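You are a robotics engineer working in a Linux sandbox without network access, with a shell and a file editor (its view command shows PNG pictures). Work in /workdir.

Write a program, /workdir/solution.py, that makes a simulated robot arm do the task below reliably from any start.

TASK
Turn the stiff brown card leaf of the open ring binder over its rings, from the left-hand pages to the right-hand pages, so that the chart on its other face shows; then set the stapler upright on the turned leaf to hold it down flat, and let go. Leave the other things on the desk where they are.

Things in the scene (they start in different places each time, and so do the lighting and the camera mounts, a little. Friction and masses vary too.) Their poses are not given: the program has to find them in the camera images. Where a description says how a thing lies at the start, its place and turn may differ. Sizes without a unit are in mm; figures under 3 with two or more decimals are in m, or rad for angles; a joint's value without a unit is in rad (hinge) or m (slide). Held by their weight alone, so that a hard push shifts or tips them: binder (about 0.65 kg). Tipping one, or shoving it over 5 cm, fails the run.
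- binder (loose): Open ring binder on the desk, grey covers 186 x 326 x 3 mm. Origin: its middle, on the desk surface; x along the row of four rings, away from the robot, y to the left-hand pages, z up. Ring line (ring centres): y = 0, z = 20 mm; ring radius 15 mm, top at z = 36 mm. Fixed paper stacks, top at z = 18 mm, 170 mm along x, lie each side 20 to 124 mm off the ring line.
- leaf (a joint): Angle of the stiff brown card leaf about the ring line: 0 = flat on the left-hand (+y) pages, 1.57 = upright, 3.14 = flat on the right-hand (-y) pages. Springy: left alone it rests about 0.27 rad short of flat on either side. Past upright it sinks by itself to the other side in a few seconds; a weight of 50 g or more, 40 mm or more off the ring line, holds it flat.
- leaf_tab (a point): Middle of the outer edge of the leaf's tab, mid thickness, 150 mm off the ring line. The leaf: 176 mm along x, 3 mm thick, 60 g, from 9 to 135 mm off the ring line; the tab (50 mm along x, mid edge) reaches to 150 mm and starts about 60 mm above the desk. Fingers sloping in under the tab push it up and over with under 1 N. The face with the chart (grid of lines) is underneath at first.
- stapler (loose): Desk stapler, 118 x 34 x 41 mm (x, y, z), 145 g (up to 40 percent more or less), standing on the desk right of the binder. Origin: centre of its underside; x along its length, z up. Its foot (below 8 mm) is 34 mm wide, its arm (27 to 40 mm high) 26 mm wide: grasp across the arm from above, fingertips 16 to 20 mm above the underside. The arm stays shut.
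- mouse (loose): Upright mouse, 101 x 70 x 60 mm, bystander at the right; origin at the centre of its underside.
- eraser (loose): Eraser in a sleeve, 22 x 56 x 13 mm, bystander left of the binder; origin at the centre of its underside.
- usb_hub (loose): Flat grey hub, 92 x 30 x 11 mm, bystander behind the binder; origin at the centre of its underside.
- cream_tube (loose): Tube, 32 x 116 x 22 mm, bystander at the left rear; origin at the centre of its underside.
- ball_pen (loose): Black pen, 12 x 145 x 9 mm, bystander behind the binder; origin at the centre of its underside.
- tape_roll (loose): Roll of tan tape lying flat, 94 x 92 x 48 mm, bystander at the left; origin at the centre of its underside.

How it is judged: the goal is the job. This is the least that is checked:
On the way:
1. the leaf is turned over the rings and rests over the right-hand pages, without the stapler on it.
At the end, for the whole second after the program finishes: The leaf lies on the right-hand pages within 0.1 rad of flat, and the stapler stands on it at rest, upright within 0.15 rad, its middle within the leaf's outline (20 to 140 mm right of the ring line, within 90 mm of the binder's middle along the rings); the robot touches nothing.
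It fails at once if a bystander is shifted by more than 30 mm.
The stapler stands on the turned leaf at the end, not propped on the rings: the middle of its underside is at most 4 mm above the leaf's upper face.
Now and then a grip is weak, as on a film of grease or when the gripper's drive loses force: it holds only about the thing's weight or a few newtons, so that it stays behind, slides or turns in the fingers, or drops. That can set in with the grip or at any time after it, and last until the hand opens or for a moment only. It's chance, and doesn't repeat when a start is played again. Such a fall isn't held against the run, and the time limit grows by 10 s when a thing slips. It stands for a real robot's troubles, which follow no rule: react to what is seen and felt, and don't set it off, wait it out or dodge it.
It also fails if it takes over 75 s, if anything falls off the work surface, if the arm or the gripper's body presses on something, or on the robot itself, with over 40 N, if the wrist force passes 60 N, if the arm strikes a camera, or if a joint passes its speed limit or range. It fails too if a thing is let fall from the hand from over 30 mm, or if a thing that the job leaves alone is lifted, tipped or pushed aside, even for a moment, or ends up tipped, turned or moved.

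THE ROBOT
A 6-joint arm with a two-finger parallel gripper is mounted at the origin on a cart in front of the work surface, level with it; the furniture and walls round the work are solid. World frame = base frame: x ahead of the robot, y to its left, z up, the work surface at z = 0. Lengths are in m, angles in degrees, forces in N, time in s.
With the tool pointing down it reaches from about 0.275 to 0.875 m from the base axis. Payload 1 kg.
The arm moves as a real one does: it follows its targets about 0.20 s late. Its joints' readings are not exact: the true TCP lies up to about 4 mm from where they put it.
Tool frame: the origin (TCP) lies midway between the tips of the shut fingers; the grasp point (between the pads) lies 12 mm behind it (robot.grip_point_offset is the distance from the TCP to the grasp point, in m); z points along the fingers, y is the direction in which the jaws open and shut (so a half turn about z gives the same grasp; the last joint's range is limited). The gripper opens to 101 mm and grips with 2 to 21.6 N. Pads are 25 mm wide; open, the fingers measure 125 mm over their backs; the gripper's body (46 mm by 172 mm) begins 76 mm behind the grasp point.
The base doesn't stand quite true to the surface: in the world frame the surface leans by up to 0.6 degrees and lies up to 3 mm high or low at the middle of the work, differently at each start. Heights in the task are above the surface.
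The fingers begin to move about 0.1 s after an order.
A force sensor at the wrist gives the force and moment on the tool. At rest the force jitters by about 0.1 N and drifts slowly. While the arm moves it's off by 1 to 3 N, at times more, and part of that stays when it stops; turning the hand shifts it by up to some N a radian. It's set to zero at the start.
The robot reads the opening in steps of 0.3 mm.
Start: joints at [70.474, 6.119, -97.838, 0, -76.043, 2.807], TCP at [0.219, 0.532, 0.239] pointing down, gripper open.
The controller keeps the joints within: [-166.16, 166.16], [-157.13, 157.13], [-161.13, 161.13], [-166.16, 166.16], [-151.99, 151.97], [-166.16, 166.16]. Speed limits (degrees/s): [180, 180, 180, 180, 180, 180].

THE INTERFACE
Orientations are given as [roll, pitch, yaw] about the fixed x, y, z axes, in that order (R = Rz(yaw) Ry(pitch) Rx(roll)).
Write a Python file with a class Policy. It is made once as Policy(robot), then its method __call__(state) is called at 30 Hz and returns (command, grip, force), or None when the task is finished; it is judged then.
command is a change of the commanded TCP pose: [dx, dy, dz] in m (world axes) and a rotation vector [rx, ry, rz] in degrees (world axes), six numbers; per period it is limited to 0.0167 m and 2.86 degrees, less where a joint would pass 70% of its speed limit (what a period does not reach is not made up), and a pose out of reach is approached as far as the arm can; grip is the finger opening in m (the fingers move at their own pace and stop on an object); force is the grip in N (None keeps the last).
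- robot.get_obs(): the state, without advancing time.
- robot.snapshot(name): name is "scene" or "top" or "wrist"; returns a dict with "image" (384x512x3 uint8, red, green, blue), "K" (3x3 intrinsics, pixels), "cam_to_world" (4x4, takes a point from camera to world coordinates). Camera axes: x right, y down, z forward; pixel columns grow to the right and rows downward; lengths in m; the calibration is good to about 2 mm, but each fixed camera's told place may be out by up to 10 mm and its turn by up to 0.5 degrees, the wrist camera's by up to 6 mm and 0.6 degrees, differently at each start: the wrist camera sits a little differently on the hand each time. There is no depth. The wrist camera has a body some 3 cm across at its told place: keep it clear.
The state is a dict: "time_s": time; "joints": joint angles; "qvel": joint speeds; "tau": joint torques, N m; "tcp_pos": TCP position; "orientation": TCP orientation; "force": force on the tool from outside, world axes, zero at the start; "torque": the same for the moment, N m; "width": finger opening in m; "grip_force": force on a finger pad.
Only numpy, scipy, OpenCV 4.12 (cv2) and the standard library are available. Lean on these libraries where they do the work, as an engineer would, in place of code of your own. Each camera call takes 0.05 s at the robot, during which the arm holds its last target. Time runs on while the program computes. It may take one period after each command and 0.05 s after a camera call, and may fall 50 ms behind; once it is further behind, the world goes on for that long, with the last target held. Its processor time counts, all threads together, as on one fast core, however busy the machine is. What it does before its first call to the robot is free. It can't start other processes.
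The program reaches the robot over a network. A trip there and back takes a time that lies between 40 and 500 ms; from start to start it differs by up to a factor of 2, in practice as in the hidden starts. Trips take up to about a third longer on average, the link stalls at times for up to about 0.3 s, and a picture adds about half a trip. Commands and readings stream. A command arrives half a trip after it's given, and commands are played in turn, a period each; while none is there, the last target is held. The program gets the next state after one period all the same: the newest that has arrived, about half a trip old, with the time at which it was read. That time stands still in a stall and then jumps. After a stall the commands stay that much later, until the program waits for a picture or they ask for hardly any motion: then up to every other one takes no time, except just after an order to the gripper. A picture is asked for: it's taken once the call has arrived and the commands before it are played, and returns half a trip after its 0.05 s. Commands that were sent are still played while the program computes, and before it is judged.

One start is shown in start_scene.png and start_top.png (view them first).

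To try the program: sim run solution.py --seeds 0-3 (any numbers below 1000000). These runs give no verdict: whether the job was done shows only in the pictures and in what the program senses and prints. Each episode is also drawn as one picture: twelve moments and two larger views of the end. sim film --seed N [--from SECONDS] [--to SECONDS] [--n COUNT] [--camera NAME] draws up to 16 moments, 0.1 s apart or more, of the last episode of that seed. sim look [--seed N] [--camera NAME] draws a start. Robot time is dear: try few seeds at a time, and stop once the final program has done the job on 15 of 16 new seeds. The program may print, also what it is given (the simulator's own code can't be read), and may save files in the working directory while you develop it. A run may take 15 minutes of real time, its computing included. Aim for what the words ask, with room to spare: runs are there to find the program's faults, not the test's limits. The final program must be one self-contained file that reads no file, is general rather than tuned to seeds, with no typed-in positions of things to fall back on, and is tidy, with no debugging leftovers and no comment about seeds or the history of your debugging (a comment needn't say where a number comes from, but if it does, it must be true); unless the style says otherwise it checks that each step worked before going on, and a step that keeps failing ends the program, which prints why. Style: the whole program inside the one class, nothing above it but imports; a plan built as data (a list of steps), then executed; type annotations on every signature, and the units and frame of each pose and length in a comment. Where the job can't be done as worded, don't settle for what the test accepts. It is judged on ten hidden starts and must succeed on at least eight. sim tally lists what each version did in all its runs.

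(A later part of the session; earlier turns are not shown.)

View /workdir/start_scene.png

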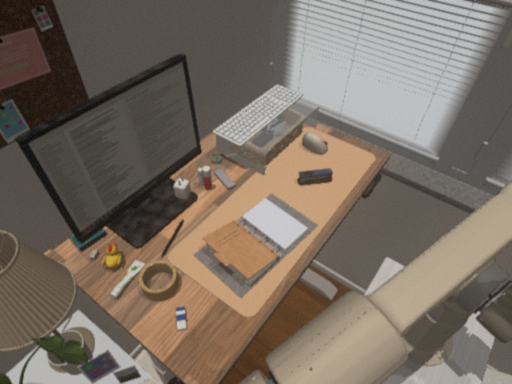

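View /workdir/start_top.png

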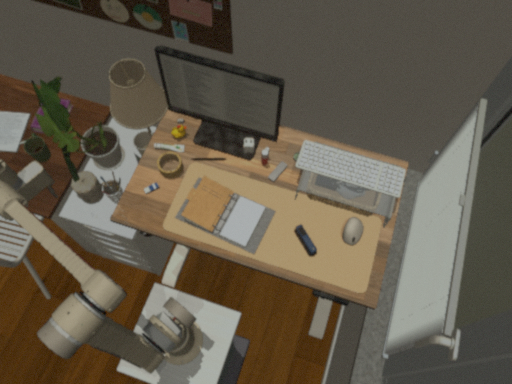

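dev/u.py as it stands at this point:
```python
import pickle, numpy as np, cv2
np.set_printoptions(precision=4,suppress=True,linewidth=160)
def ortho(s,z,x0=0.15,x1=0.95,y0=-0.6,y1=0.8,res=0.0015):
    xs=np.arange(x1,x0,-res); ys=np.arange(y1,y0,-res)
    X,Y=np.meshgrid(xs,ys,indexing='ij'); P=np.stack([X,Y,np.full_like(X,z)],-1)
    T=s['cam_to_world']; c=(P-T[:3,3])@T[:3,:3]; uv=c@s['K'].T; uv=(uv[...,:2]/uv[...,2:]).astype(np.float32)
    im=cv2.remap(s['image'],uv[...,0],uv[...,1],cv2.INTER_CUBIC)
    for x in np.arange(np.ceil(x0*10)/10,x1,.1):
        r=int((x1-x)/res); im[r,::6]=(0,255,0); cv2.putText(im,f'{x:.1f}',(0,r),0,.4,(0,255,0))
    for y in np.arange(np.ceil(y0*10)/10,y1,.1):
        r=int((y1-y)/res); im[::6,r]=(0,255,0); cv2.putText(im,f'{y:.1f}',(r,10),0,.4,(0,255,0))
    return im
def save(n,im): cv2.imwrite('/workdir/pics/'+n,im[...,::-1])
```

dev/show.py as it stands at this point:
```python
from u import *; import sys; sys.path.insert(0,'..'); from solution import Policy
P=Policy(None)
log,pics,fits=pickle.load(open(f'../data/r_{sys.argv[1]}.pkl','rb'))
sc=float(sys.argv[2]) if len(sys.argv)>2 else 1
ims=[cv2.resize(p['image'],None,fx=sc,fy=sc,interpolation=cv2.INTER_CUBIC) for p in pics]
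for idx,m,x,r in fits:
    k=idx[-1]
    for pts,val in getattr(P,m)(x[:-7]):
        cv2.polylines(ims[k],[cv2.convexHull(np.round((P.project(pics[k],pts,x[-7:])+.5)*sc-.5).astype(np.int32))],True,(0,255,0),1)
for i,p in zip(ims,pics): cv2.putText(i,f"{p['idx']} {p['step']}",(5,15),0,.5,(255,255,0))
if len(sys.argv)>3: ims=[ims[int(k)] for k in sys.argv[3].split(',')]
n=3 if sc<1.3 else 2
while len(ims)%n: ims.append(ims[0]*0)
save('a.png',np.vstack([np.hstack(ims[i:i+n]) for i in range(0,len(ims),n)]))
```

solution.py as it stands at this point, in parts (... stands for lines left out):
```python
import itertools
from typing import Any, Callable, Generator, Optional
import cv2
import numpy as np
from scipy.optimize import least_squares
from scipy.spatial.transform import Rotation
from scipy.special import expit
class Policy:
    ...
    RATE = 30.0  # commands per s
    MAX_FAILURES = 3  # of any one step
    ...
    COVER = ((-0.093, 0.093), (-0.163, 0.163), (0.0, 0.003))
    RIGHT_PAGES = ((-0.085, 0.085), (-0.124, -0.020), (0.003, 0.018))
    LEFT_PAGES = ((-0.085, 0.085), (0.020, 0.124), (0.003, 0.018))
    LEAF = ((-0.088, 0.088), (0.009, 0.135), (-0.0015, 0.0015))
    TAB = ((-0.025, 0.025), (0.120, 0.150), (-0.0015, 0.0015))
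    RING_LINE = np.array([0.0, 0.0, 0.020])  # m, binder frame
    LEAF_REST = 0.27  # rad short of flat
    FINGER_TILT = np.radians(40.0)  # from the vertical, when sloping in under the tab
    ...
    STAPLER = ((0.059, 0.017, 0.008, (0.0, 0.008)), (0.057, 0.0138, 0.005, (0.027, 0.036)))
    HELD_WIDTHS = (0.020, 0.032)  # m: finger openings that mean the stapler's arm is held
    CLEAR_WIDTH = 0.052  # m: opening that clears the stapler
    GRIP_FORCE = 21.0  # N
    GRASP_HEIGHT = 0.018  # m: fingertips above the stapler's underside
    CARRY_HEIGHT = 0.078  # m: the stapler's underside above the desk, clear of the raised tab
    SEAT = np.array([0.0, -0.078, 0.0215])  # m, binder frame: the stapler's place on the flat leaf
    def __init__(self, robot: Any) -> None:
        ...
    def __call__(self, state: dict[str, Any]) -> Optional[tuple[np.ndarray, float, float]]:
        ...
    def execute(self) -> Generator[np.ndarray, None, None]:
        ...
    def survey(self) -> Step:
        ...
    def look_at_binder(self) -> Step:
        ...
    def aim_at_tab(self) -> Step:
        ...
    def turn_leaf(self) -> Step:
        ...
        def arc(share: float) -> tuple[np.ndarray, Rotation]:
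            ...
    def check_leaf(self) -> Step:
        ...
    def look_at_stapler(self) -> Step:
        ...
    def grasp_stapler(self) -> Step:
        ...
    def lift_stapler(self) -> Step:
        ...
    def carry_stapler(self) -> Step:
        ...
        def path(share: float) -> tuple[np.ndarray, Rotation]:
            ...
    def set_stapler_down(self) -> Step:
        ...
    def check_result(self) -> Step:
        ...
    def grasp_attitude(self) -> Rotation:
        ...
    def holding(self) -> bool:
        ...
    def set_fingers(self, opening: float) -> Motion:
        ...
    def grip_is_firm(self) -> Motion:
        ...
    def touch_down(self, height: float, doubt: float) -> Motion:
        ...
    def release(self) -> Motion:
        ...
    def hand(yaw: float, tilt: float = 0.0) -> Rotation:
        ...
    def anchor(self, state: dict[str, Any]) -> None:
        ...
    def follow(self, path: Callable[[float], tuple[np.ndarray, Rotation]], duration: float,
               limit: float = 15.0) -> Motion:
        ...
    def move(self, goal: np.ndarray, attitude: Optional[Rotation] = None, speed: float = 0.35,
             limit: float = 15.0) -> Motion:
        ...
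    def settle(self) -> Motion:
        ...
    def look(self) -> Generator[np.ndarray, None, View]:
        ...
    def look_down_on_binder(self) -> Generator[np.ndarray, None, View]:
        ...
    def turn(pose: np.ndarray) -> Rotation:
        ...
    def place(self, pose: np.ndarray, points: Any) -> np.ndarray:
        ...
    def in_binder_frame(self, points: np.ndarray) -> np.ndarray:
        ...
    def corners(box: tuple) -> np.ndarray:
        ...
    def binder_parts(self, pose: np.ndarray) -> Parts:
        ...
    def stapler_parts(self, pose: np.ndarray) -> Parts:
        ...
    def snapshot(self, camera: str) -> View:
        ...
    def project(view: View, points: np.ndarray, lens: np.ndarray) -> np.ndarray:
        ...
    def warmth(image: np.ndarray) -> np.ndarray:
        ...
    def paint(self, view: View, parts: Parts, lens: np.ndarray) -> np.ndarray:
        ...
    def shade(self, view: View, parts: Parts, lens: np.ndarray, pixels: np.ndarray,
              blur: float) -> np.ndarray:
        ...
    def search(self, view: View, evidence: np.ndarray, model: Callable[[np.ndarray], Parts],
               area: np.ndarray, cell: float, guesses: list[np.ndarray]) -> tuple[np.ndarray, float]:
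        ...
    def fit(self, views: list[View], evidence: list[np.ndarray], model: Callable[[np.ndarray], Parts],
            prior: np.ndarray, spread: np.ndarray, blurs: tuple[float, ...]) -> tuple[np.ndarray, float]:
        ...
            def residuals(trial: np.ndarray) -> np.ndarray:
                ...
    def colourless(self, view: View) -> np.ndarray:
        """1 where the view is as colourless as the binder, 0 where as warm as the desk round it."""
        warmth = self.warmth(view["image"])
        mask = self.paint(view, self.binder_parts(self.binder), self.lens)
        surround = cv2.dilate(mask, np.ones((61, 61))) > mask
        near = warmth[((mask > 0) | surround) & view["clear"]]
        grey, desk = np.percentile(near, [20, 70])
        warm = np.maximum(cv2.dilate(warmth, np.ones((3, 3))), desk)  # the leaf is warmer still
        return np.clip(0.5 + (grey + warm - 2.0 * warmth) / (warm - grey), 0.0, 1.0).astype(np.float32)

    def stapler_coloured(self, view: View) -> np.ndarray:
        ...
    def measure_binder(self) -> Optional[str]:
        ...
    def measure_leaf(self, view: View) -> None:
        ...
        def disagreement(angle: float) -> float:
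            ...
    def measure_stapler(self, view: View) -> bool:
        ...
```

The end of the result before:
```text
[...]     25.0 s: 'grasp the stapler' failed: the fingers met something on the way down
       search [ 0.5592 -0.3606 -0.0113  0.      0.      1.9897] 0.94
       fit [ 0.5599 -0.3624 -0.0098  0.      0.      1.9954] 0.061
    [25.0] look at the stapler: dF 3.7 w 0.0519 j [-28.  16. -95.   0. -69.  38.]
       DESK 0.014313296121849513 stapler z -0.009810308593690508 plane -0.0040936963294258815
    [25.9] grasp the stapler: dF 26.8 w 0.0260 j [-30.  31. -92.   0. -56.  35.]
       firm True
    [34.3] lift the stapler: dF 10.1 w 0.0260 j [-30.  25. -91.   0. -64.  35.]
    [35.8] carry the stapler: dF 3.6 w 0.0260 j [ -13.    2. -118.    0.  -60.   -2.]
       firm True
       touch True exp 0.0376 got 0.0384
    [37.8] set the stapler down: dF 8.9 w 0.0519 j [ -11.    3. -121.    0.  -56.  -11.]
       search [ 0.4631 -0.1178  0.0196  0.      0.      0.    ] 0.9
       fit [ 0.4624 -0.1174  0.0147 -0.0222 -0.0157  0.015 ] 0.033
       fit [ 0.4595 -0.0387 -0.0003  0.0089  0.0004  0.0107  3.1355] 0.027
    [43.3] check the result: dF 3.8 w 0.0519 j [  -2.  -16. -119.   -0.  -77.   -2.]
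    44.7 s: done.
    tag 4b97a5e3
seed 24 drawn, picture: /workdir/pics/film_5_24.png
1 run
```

```bash
cd /workdir; sim film --seed 24 --from 20 --to 24 --n 4 --camera scene;  sim film --seed 24 --from 20 --to 24 --n 4 --camera top; cd dev; python3 show.py 4b97a5e3; python3 -c "
from u import *
log,pics,fits=pickle.load(open('../data/r_4b97a5e3.pkl','rb'))
for st,p,o,s in log[::3]:
  if 21<st['time_s']<24.5 or 39<st['time_s']<43: print(round(st['time_s'],2),st['tcp_pos'],round(p[2],4),st['force'],st['torque'],st['width'])
"
```

View /workdir/pics/a.png

View /workdir/pics/film_5_24.png

```text
picture: /workdir/pics/part_0_24.png
picture: /workdir/pics/part_1_24.png
21.02 [ 0.5604 -0.3631  0.0327] 0.0097 [ 0.7696  0.0302 -0.0611] [-0.0062  0.0047 -0.0177] 0.05194
21.12 [ 0.5605 -0.3631  0.0263] 0.0053 [ 0.1307  0.4826 -0.0169] [-0.005  -0.0013 -0.0187] 0.05194
21.12 [ 0.5605 -0.3631  0.0263] 0.0022 [ 0.1307  0.4826 -0.0169] [-0.005  -0.0013 -0.0187] 0.05194
21.12 [ 0.5605 -0.3631  0.0263] 0.0008 [ 0.1307  0.4826 -0.0169] [-0.005  -0.0013 -0.0187] 0.05194
21.43 [ 0.5607 -0.3636  0.0146] 0.0007 [-4.1966  2.3642  7.7289] [0.4336 0.1113 0.1923] 0.05194
21.52 [ 0.5607 -0.3638  0.0145] 0.0007 [-5.1176  2.7881 10.2727] [0.5568 0.1853 0.2434] 0.05194
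21.62 [ 0.5609 -0.364   0.0145] 0.0007 [-7.8057  4.2429 14.669 ] [0.8154 0.2704 0.3645] 0.05194
21.73 [ 0.5611 -0.3642  0.0145] 0.0007 [-10.1006   5.2052  18.3132] [1.0209 0.3457 0.4667] 0.05194
21.82 [ 0.5611 -0.3643  0.0144] 0.0007 [-10.9076   5.9224  19.9655] [1.1359 0.3778 0.5172] 0.05194
21.92 [ 0.5611 -0.3643  0.0143] 0.0007 [-11.4707   6.2069  20.7387] [1.1827 0.4041 0.5377] 0.05194
22.01 [ 0.5612 -0.3644  0.0143] 0.0007 [-11.4569   6.3228  20.9203] [1.1935 0.4108 0.5445] 0.05194
22.12 [ 0.5612 -0.3644  0.0143] 0.0007 [-11.6746   6.1442  20.8778] [1.2056 0.4177 0.5442] 0.05194
22.23 [ 0.5612 -0.3644  0.0143] 0.0007 [-11.6807   6.1735  20.946 ] [1.2052 0.4226 0.5486] 0.05194
22.32 [ 0.5612 -0.3644  0.0143] 0.0007 [-11.6495   6.4103  21.0338] [1.2077 0.4217 0.5467] 0.05194
22.43 [ 0.5612 -0.3644  0.0143] 0.0007 [-11.672    6.5234  20.9527] [1.2066 0.4219 0.5517] 0.05194
22.52 [ 0.5612 -0.3644  0.0143] 0.0007 [-11.6542   6.4752  21.04  ] [1.2049 0.4233 0.5472] 0.05194
22.62 [ 0.5612 -0.3644  0.0143] 0.0007 [-11.632    6.4204  21.173 ] [1.2079 0.4254 0.5496] 0.05194
22.72 [ 0.5612 -0.3644  0.0143] 0.0006 [-11.5991   6.4814  21.0936] [1.206  0.4172 0.5502] 0.05194
22.82 [ 0.5612 -0.3644  0.0143] 0.0003 [-11.5757   6.3968  21.0542] [1.2162 0.4241 0.548 ] 0.05194
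22.93 [ 0.5612 -0.3644  0.0143] -0.0 [-11.5241   6.1921  21.1036] [1.2124 0.4298 0.5526] 0.05194
23.0 [ 0.5612 -0.3644  0.0143] -0.0003 [-11.7988   6.5636  21.3084] [1.2224 0.4235 0.5526] 0.05194
23.12 [ 0.5612 -0.3644  0.0143] -0.0006 [-11.9548   6.5568  21.7867] [1.2467 0.4353 0.5569] 0.05194
23.23 [ 0.5612 -0.3644  0.0143] -0.0009 [-12.1773   6.7316  22.1924] [1.2753 0.4399 0.5777] 0.05194
23.31 [ 0.5612 -0.3645  0.0143] -0.0012 [-12.224    6.8235  22.3142] [1.2872 0.4429 0.5809] 0.05194
23.41 [ 0.5612 -0.3645  0.0143] -0.0015 [-12.8557   6.8526  22.9373] [1.3177 0.4591 0.599 ] 0.05194
23.52 [ 0.5613 -0.3645  0.0143] -0.0018 [-13.2057   7.032   23.4344] [1.3422 0.4732 0.6089] 0.05194
23.62 [ 0.5613 -0.3645  0.0143] -0.0007 [-13.2591   7.0671  24.0228] [1.384  0.4796 0.6272] 0.05194
23.72 [ 0.5613 -0.3645  0.0143] 0.0019 [-13.3459   7.3604  24.4903] [1.405  0.4852 0.6354] 0.05194
23.82 [ 0.5613 -0.3646  0.0143] 0.0049 [-13.5954   7.4441  24.653 ] [1.4209 0.4844 0.6429] 0.05194
23.9 [ 0.5613 -0.3645  0.0143] 0.0066 [-13.3436   7.5247  24.6769] [1.4129 0.4808 0.6423] 0.05194
24.02 [ 0.5612 -0.3644  0.0143] 0.0096 [-11.3917   6.3806  20.6004] [1.2023 0.4083 0.536 ] 0.05194
24.12 [ 0.5611 -0.3642  0.0144] 0.0228 [-9.491   5.241  16.7594] [0.9794 0.339  0.448 ] 0.05194
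24.23 [ 0.561  -0.364   0.0144] 0.0406 [-7.5329  4.4443 13.745 ] [0.8259 0.2759 0.3718] 0.05194
24.32 [ 0.5608 -0.3637  0.0145] 0.0454 [-3.5318  2.8981  7.494 ] [0.4711 0.1508 0.2057] 0.05194
24.41 [ 0.5596 -0.3628  0.0156] 0.0472 [ 1.8651 -0.5535 -0.7563] [-0.031  -0.0651 -0.0204] 0.05194
39.09 [ 0.4617 -0.1169  0.0952] 0.0831 [ 0.4836  0.7251 -1.6613] [-0.0019  0.0171 -0.0221] 0.02597
39.19 [ 0.4618 -0.117   0.0937] 0.0758 [ 0.3819  0.3781 -1.2207] [-0.0066  0.0188 -0.0155] 0.02597
39.29 [ 0.4619 -0.117   0.0903] 0.068 [ 0.8018  0.7145 -1.4115] [-0.0039  0.014  -0.0178] 0.02597
39.38 [ 0.4617 -0.1169  0.0855] 0.0605 [-0.4388  0.6733 -2.1979] [-0.0003  0.0166 -0.0219] 0.02597
39.49 [ 0.4616 -0.1169  0.0782] 0.0539 [-0.3745  1.2527 -1.1856] [ 0.0018  0.0157 -0.0151] 0.02597
39.58 [ 0.4615 -0.1169  0.0721] 0.049 [ 0.9649  0.859  -2.194 ] [-0.0096  0.016  -0.0311] 0.02597
39.69 [ 0.4615 -0.1169  0.0635] 0.0462 [ 0.514   0.949  -2.5165] [-0.0044  0.0111 -0.0137] 0.02597
39.78 [ 0.4615 -0.1169  0.0574] 0.0456 [ 0.4959  0.6566 -2.353 ] [ 0.0039  0.0042 -0.0098] 0.02597
39.89 [ 0.4614 -0.1169  0.0515] 0.0456 [ 0.1833  0.076  -1.7824] [-0.0065  0.0113 -0.0149] 0.02597
39.99 [ 0.4613 -0.1169  0.0481] 0.0456 [-0.2702  0.092  -2.7455] [ 0.002   0.0151 -0.0162] 0.02597
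40.09 [ 0.4615 -0.117   0.0466] 0.045 [ 0.4422  0.3881 -1.8252] [-0.0046  0.0234 -0.0121] 0.02597
40.17 [ 0.4618 -0.117   0.0463] 0.0444 [ 0.3451  0.6107 -2.0505] [-0.0001  0.0119 -0.0158] 0.02597
40.28 [ 0.4619 -0.117   0.0461] 0.0438 [ 0.2575  0.2792 -1.8673] [ 0.0016  0.0183 -0.0174] 0.02597
40.38 [ 0.4619 -0.117   0.0456] 0.0432 [ 0.0571  0.5198 -2.0619] [-0.0071  0.0064 -0.0156] 0.02597
40.47 [ 0.4618 -0.117   0.045 ] 0.0426 [-0.224   0.5143 -1.8035] [-0.0092  0.0091 -0.0178] 0.02597
40.59 [ 0.4616 -0.117   0.0441] 0.042 [ 0.3489  0.5827 -2.1132] [-0.0053  0.009  -0.0254] 0.02597
40.67 [ 0.4616 -0.117   0.0436] 0.0414 [ 0.3528  0.4344 -2.0557] [-0.0042  0.0072 -0.0138] 0.02597
40.79 [ 0.4616 -0.1169  0.0429] 0.0408 [ 0.4095  0.5087 -2.0558] [-0.0054  0.0031 -0.0196] 0.02597
40.87 [ 0.4616 -0.1169  0.0424] 0.0402 [ 0.3481  0.5022 -1.9832] [-0.0084  0.0106 -0.0165] 0.02597
40.99 [ 0.4616 -0.1169  0.0417] 0.0396 [ 0.3953  0.7189 -2.0896] [-0.0089  0.0027 -0.0142] 0.02597
41.09 [ 0.4616 -0.1169  0.0411] 0.039 [ 0.361   0.6787 -2.1174] [-0.0075  0.0028 -0.0173] 0.02597
41.19 [ 0.4616 -0.1169  0.0405] 0.0384 [ 0.4049  0.383  -1.9612] [-0.0137  0.0038 -0.0249] 0.02597
41.29 [ 0.4615 -0.1169  0.0398] 0.0378 [ 0.4344  0.1975 -1.7487] [-0.0097  0.0097 -0.019 ] 0.02597
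41.38 [ 0.4616 -0.1169  0.0393] 0.0372 [ 0.6879  0.1105 -1.6372] [-0.0087  0.0135 -0.0225] 0.02597
41.47 [ 0.4616 -0.1169  0.0388] 0.0366 [ 0.5882  0.5506 -1.6422] [-0.017   0.0156 -0.0222] 0.02597
41.58 [ 0.4619 -0.117   0.0386] 0.036 [ 0.2511  0.4371 -0.9298] [ 0.0109  0.0177 -0.0121] 0.02597
41.69 [ 0.462  -0.117   0.0385] 0.0354 [-0.9376  0.5463  0.6398] [ 0.0596  0.0786 -0.0043] 0.02597
41.79 [ 0.4625 -0.1172  0.0382] 0.0358 [-1.019   0.8697  2.1085] [0.079  0.0805 0.0039] 0.02597
41.83 [ 0.4626 -0.1172  0.0382] 0.0367 [-1.5433  0.6474  2.9151] [0.0988 0.1095 0.0086] 0.02597
41.98 [ 0.463  -0.1174  0.0377] 0.0377 [-1.8253  0.6083  4.2337] [0.0748 0.1306 0.0064] 0.02597
42.09 [ 0.4628 -0.1174  0.0374] 0.0383 [-1.9928  0.4138  5.966 ] [ 0.0507  0.1607 -0.0032] 0.02597
42.19 [ 0.4628 -0.1174  0.0374] 0.0384 [-1.921  0.595  5.348] [0.0665 0.1787 0.0053] 0.02597
42.29 [ 0.4627 -0.1174  0.0374] 0.0384 [-1.44    0.3262  4.6786] [ 0.0388  0.0771 -0.0075] 0.02597
42.38 [ 0.4628 -0.1174  0.0375] 0.0384 [-0.6587  0.2121  2.8713] [-0.0256 -0.0447 -0.0184] 0.02597
42.49 [ 0.4613 -0.1166  0.0367] 0.0384 [0.4253 1.4265 0.2458] [ 0.0112 -0.0052 -0.0101] 0.029945
42.58 [ 0.4594 -0.1163  0.0358] 0.0384 [-0.3256  0.446  -0.4165] [-0.0062  0.0488 -0.0173] 0.040279999999999996
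42.69 [ 0.4607 -0.1165  0.037 ] 0.0388 [ 0.2975  0.3166 -0.1338] [-0.008  -0.0134 -0.0194] 0.050879999999999995
42.79 [ 0.4598 -0.1163  0.0367] 0.0448 [-0.0593  0.5347 -0.5408] [-0.0061  0.0235 -0.016 ] 0.05194
42.89 [ 0.4605 -0.1166  0.0374] 0.0565 [ 0.2903  0.7364 -0.2153] [-0.0102  0.0099 -0.0228] 0.05194
42.99 [ 0.461  -0.1167  0.0381] 0.0711 [ 0.1868  0.5166 -0.5261] [-0.0082 -0.0061 -0.0257] 0.05194
```

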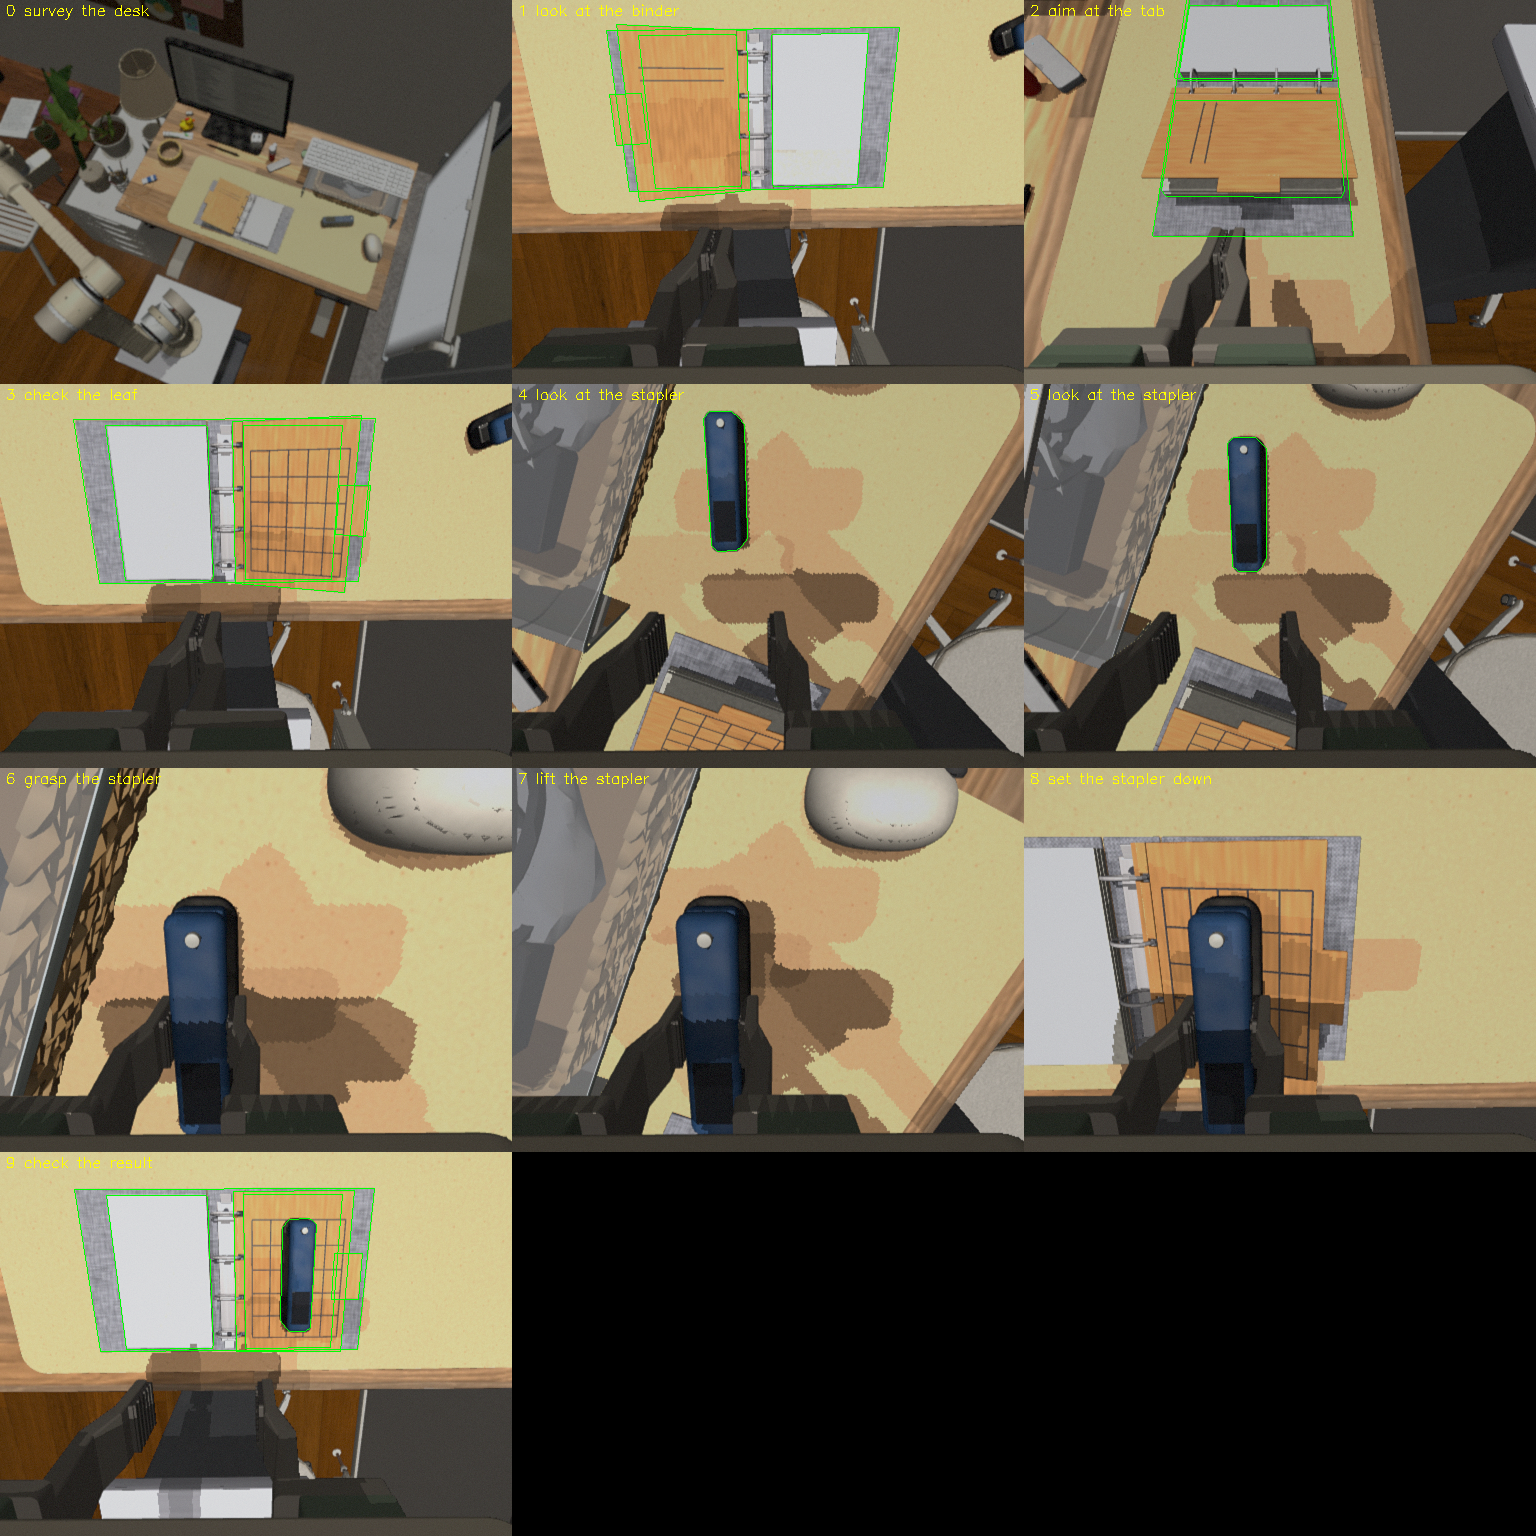

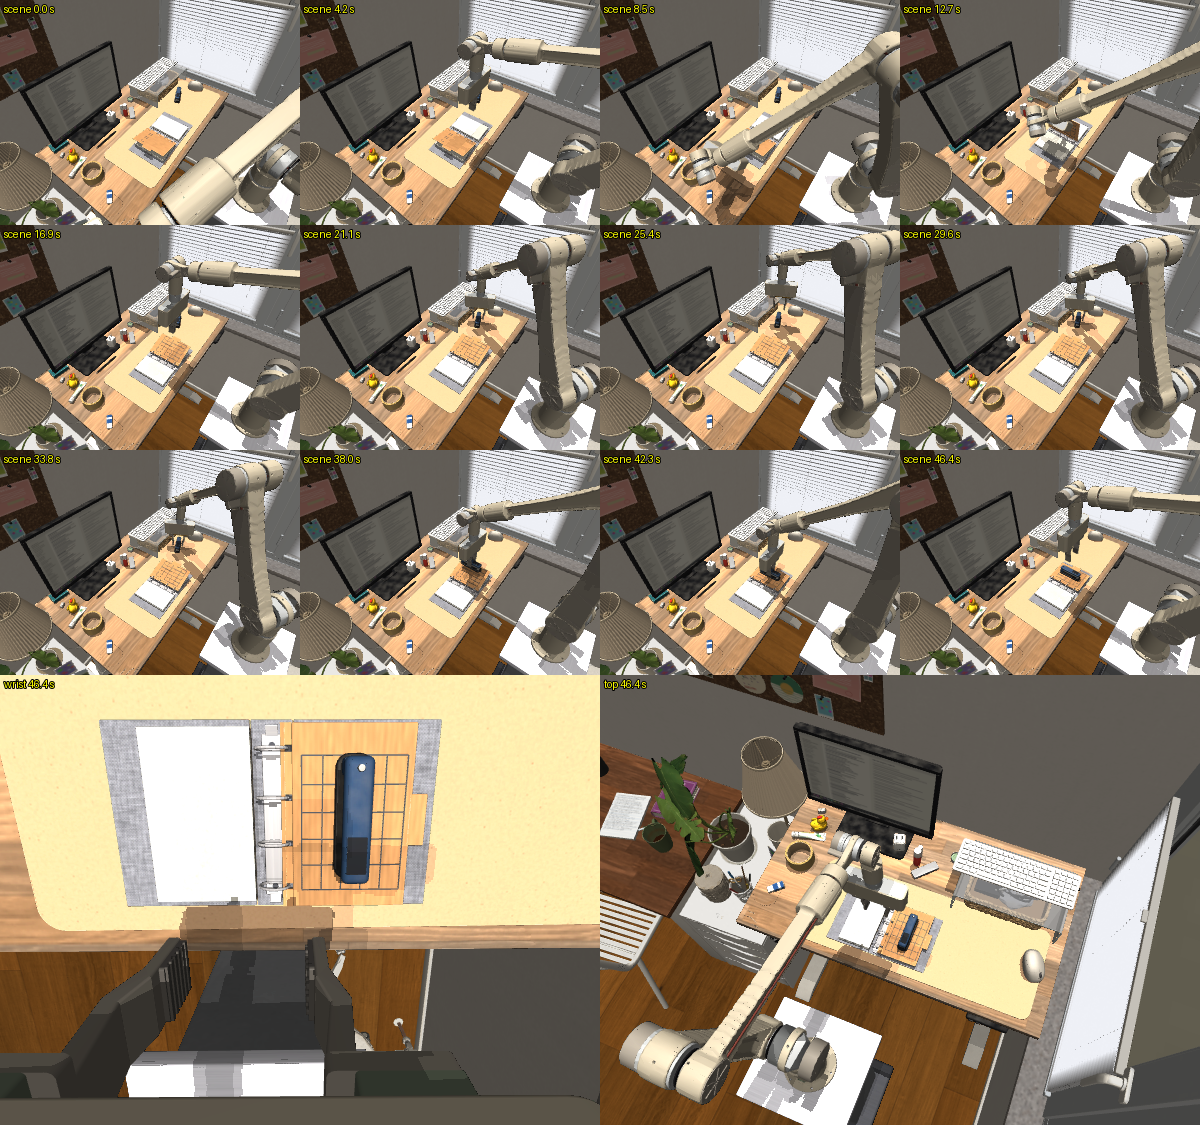

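```bash
cd /workdir; python3 - <<'E'
s=open('solution.py').read()
def rep(a,b):
    global s
    assert s.count(a)==1,a
    s=s.replace(a,b)
rep('''        mask = self.paint(view, self.binder_parts(self.binder), self.lens)
        surround = cv2.dilate(mask, np.ones((61, 61))) > mask
        near = warmth[((mask > 0) | surround) & view["clear"]]
        grey, desk = np.percentile(near, [20, 70])
''','''        mask = self.paint(view, [(points, 1) for points, _ in self.binder_parts(self.binder)], self.lens)
        surround = cv2.dilate(mask, np.ones((61, 61))) > mask
        grey = np.percentile(warmth[mask > 0], 30)
        desk = np.percentile(warmth[surround & (warmth > grey + 0.06)], 25)
''')
open('solution.py','w').write(s)
E
cd dev; cat > ev.py <<'E'
from u import *; import sys; sys.path.insert(0,'..'); from solution import Policy
P=Policy(None)
log,pics,fits=pickle.load(open(f'../data/r_{sys.argv[1]}.pkl','rb'))
ims=[]
for v in pics[1:]:
    P.binder=v['binder'];P.lens=v['lens']
    e=P.stapler_coloured(v) if 'stapler' in v['step'] or 'result' in v['step'] else P.colourless(v)
    ims.append(np.repeat((e*255*(.6+.4*v['clear'])).astype(np.uint8)[...,None],3,2))
while len(ims)%3: ims.append(ims[0]*0)
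save('b.png',np.vstack([np.hstack(ims[i:i+3]) for i in range(0,len(ims),3)]))
E
python3 ev.py 4b97a5e3; python3 -c "
from u import *
log,pics,fits=pickle.load(open('../data/r_4b97a5e3.pkl','rb'))
save('a.png',np.hstack([ortho(pics[k],.102,.5,.75,-.5,-.1,.0008) for k in (4,5,7)]))"
```

View /workdir/pics/a.png

View /workdir/pics/b.png

```text
Traceback (most recent call last):
  File "<string>", line 4, in <module>
    save('a.png',np.hstack([ortho(pics[k],.102,.5,.75,-.5,-.1,.0008) for k in (4,5,7)]))
                            ~~~~~^^^^^^^^^^^^^^^^^^^^^^^^^^^^^^^^^^^
  File "/workdir/dev/u.py", line 11, in ortho
    r=int((y1-y)/res); im[::6,r]=(0,255,0); cv2.putText(im,f'{y:.1f}',(r,10),0,.4,(0,255,0))
                       ~~^^^^^^^
IndexError: index 500 is out of bounds for axis 1 with size 500
```

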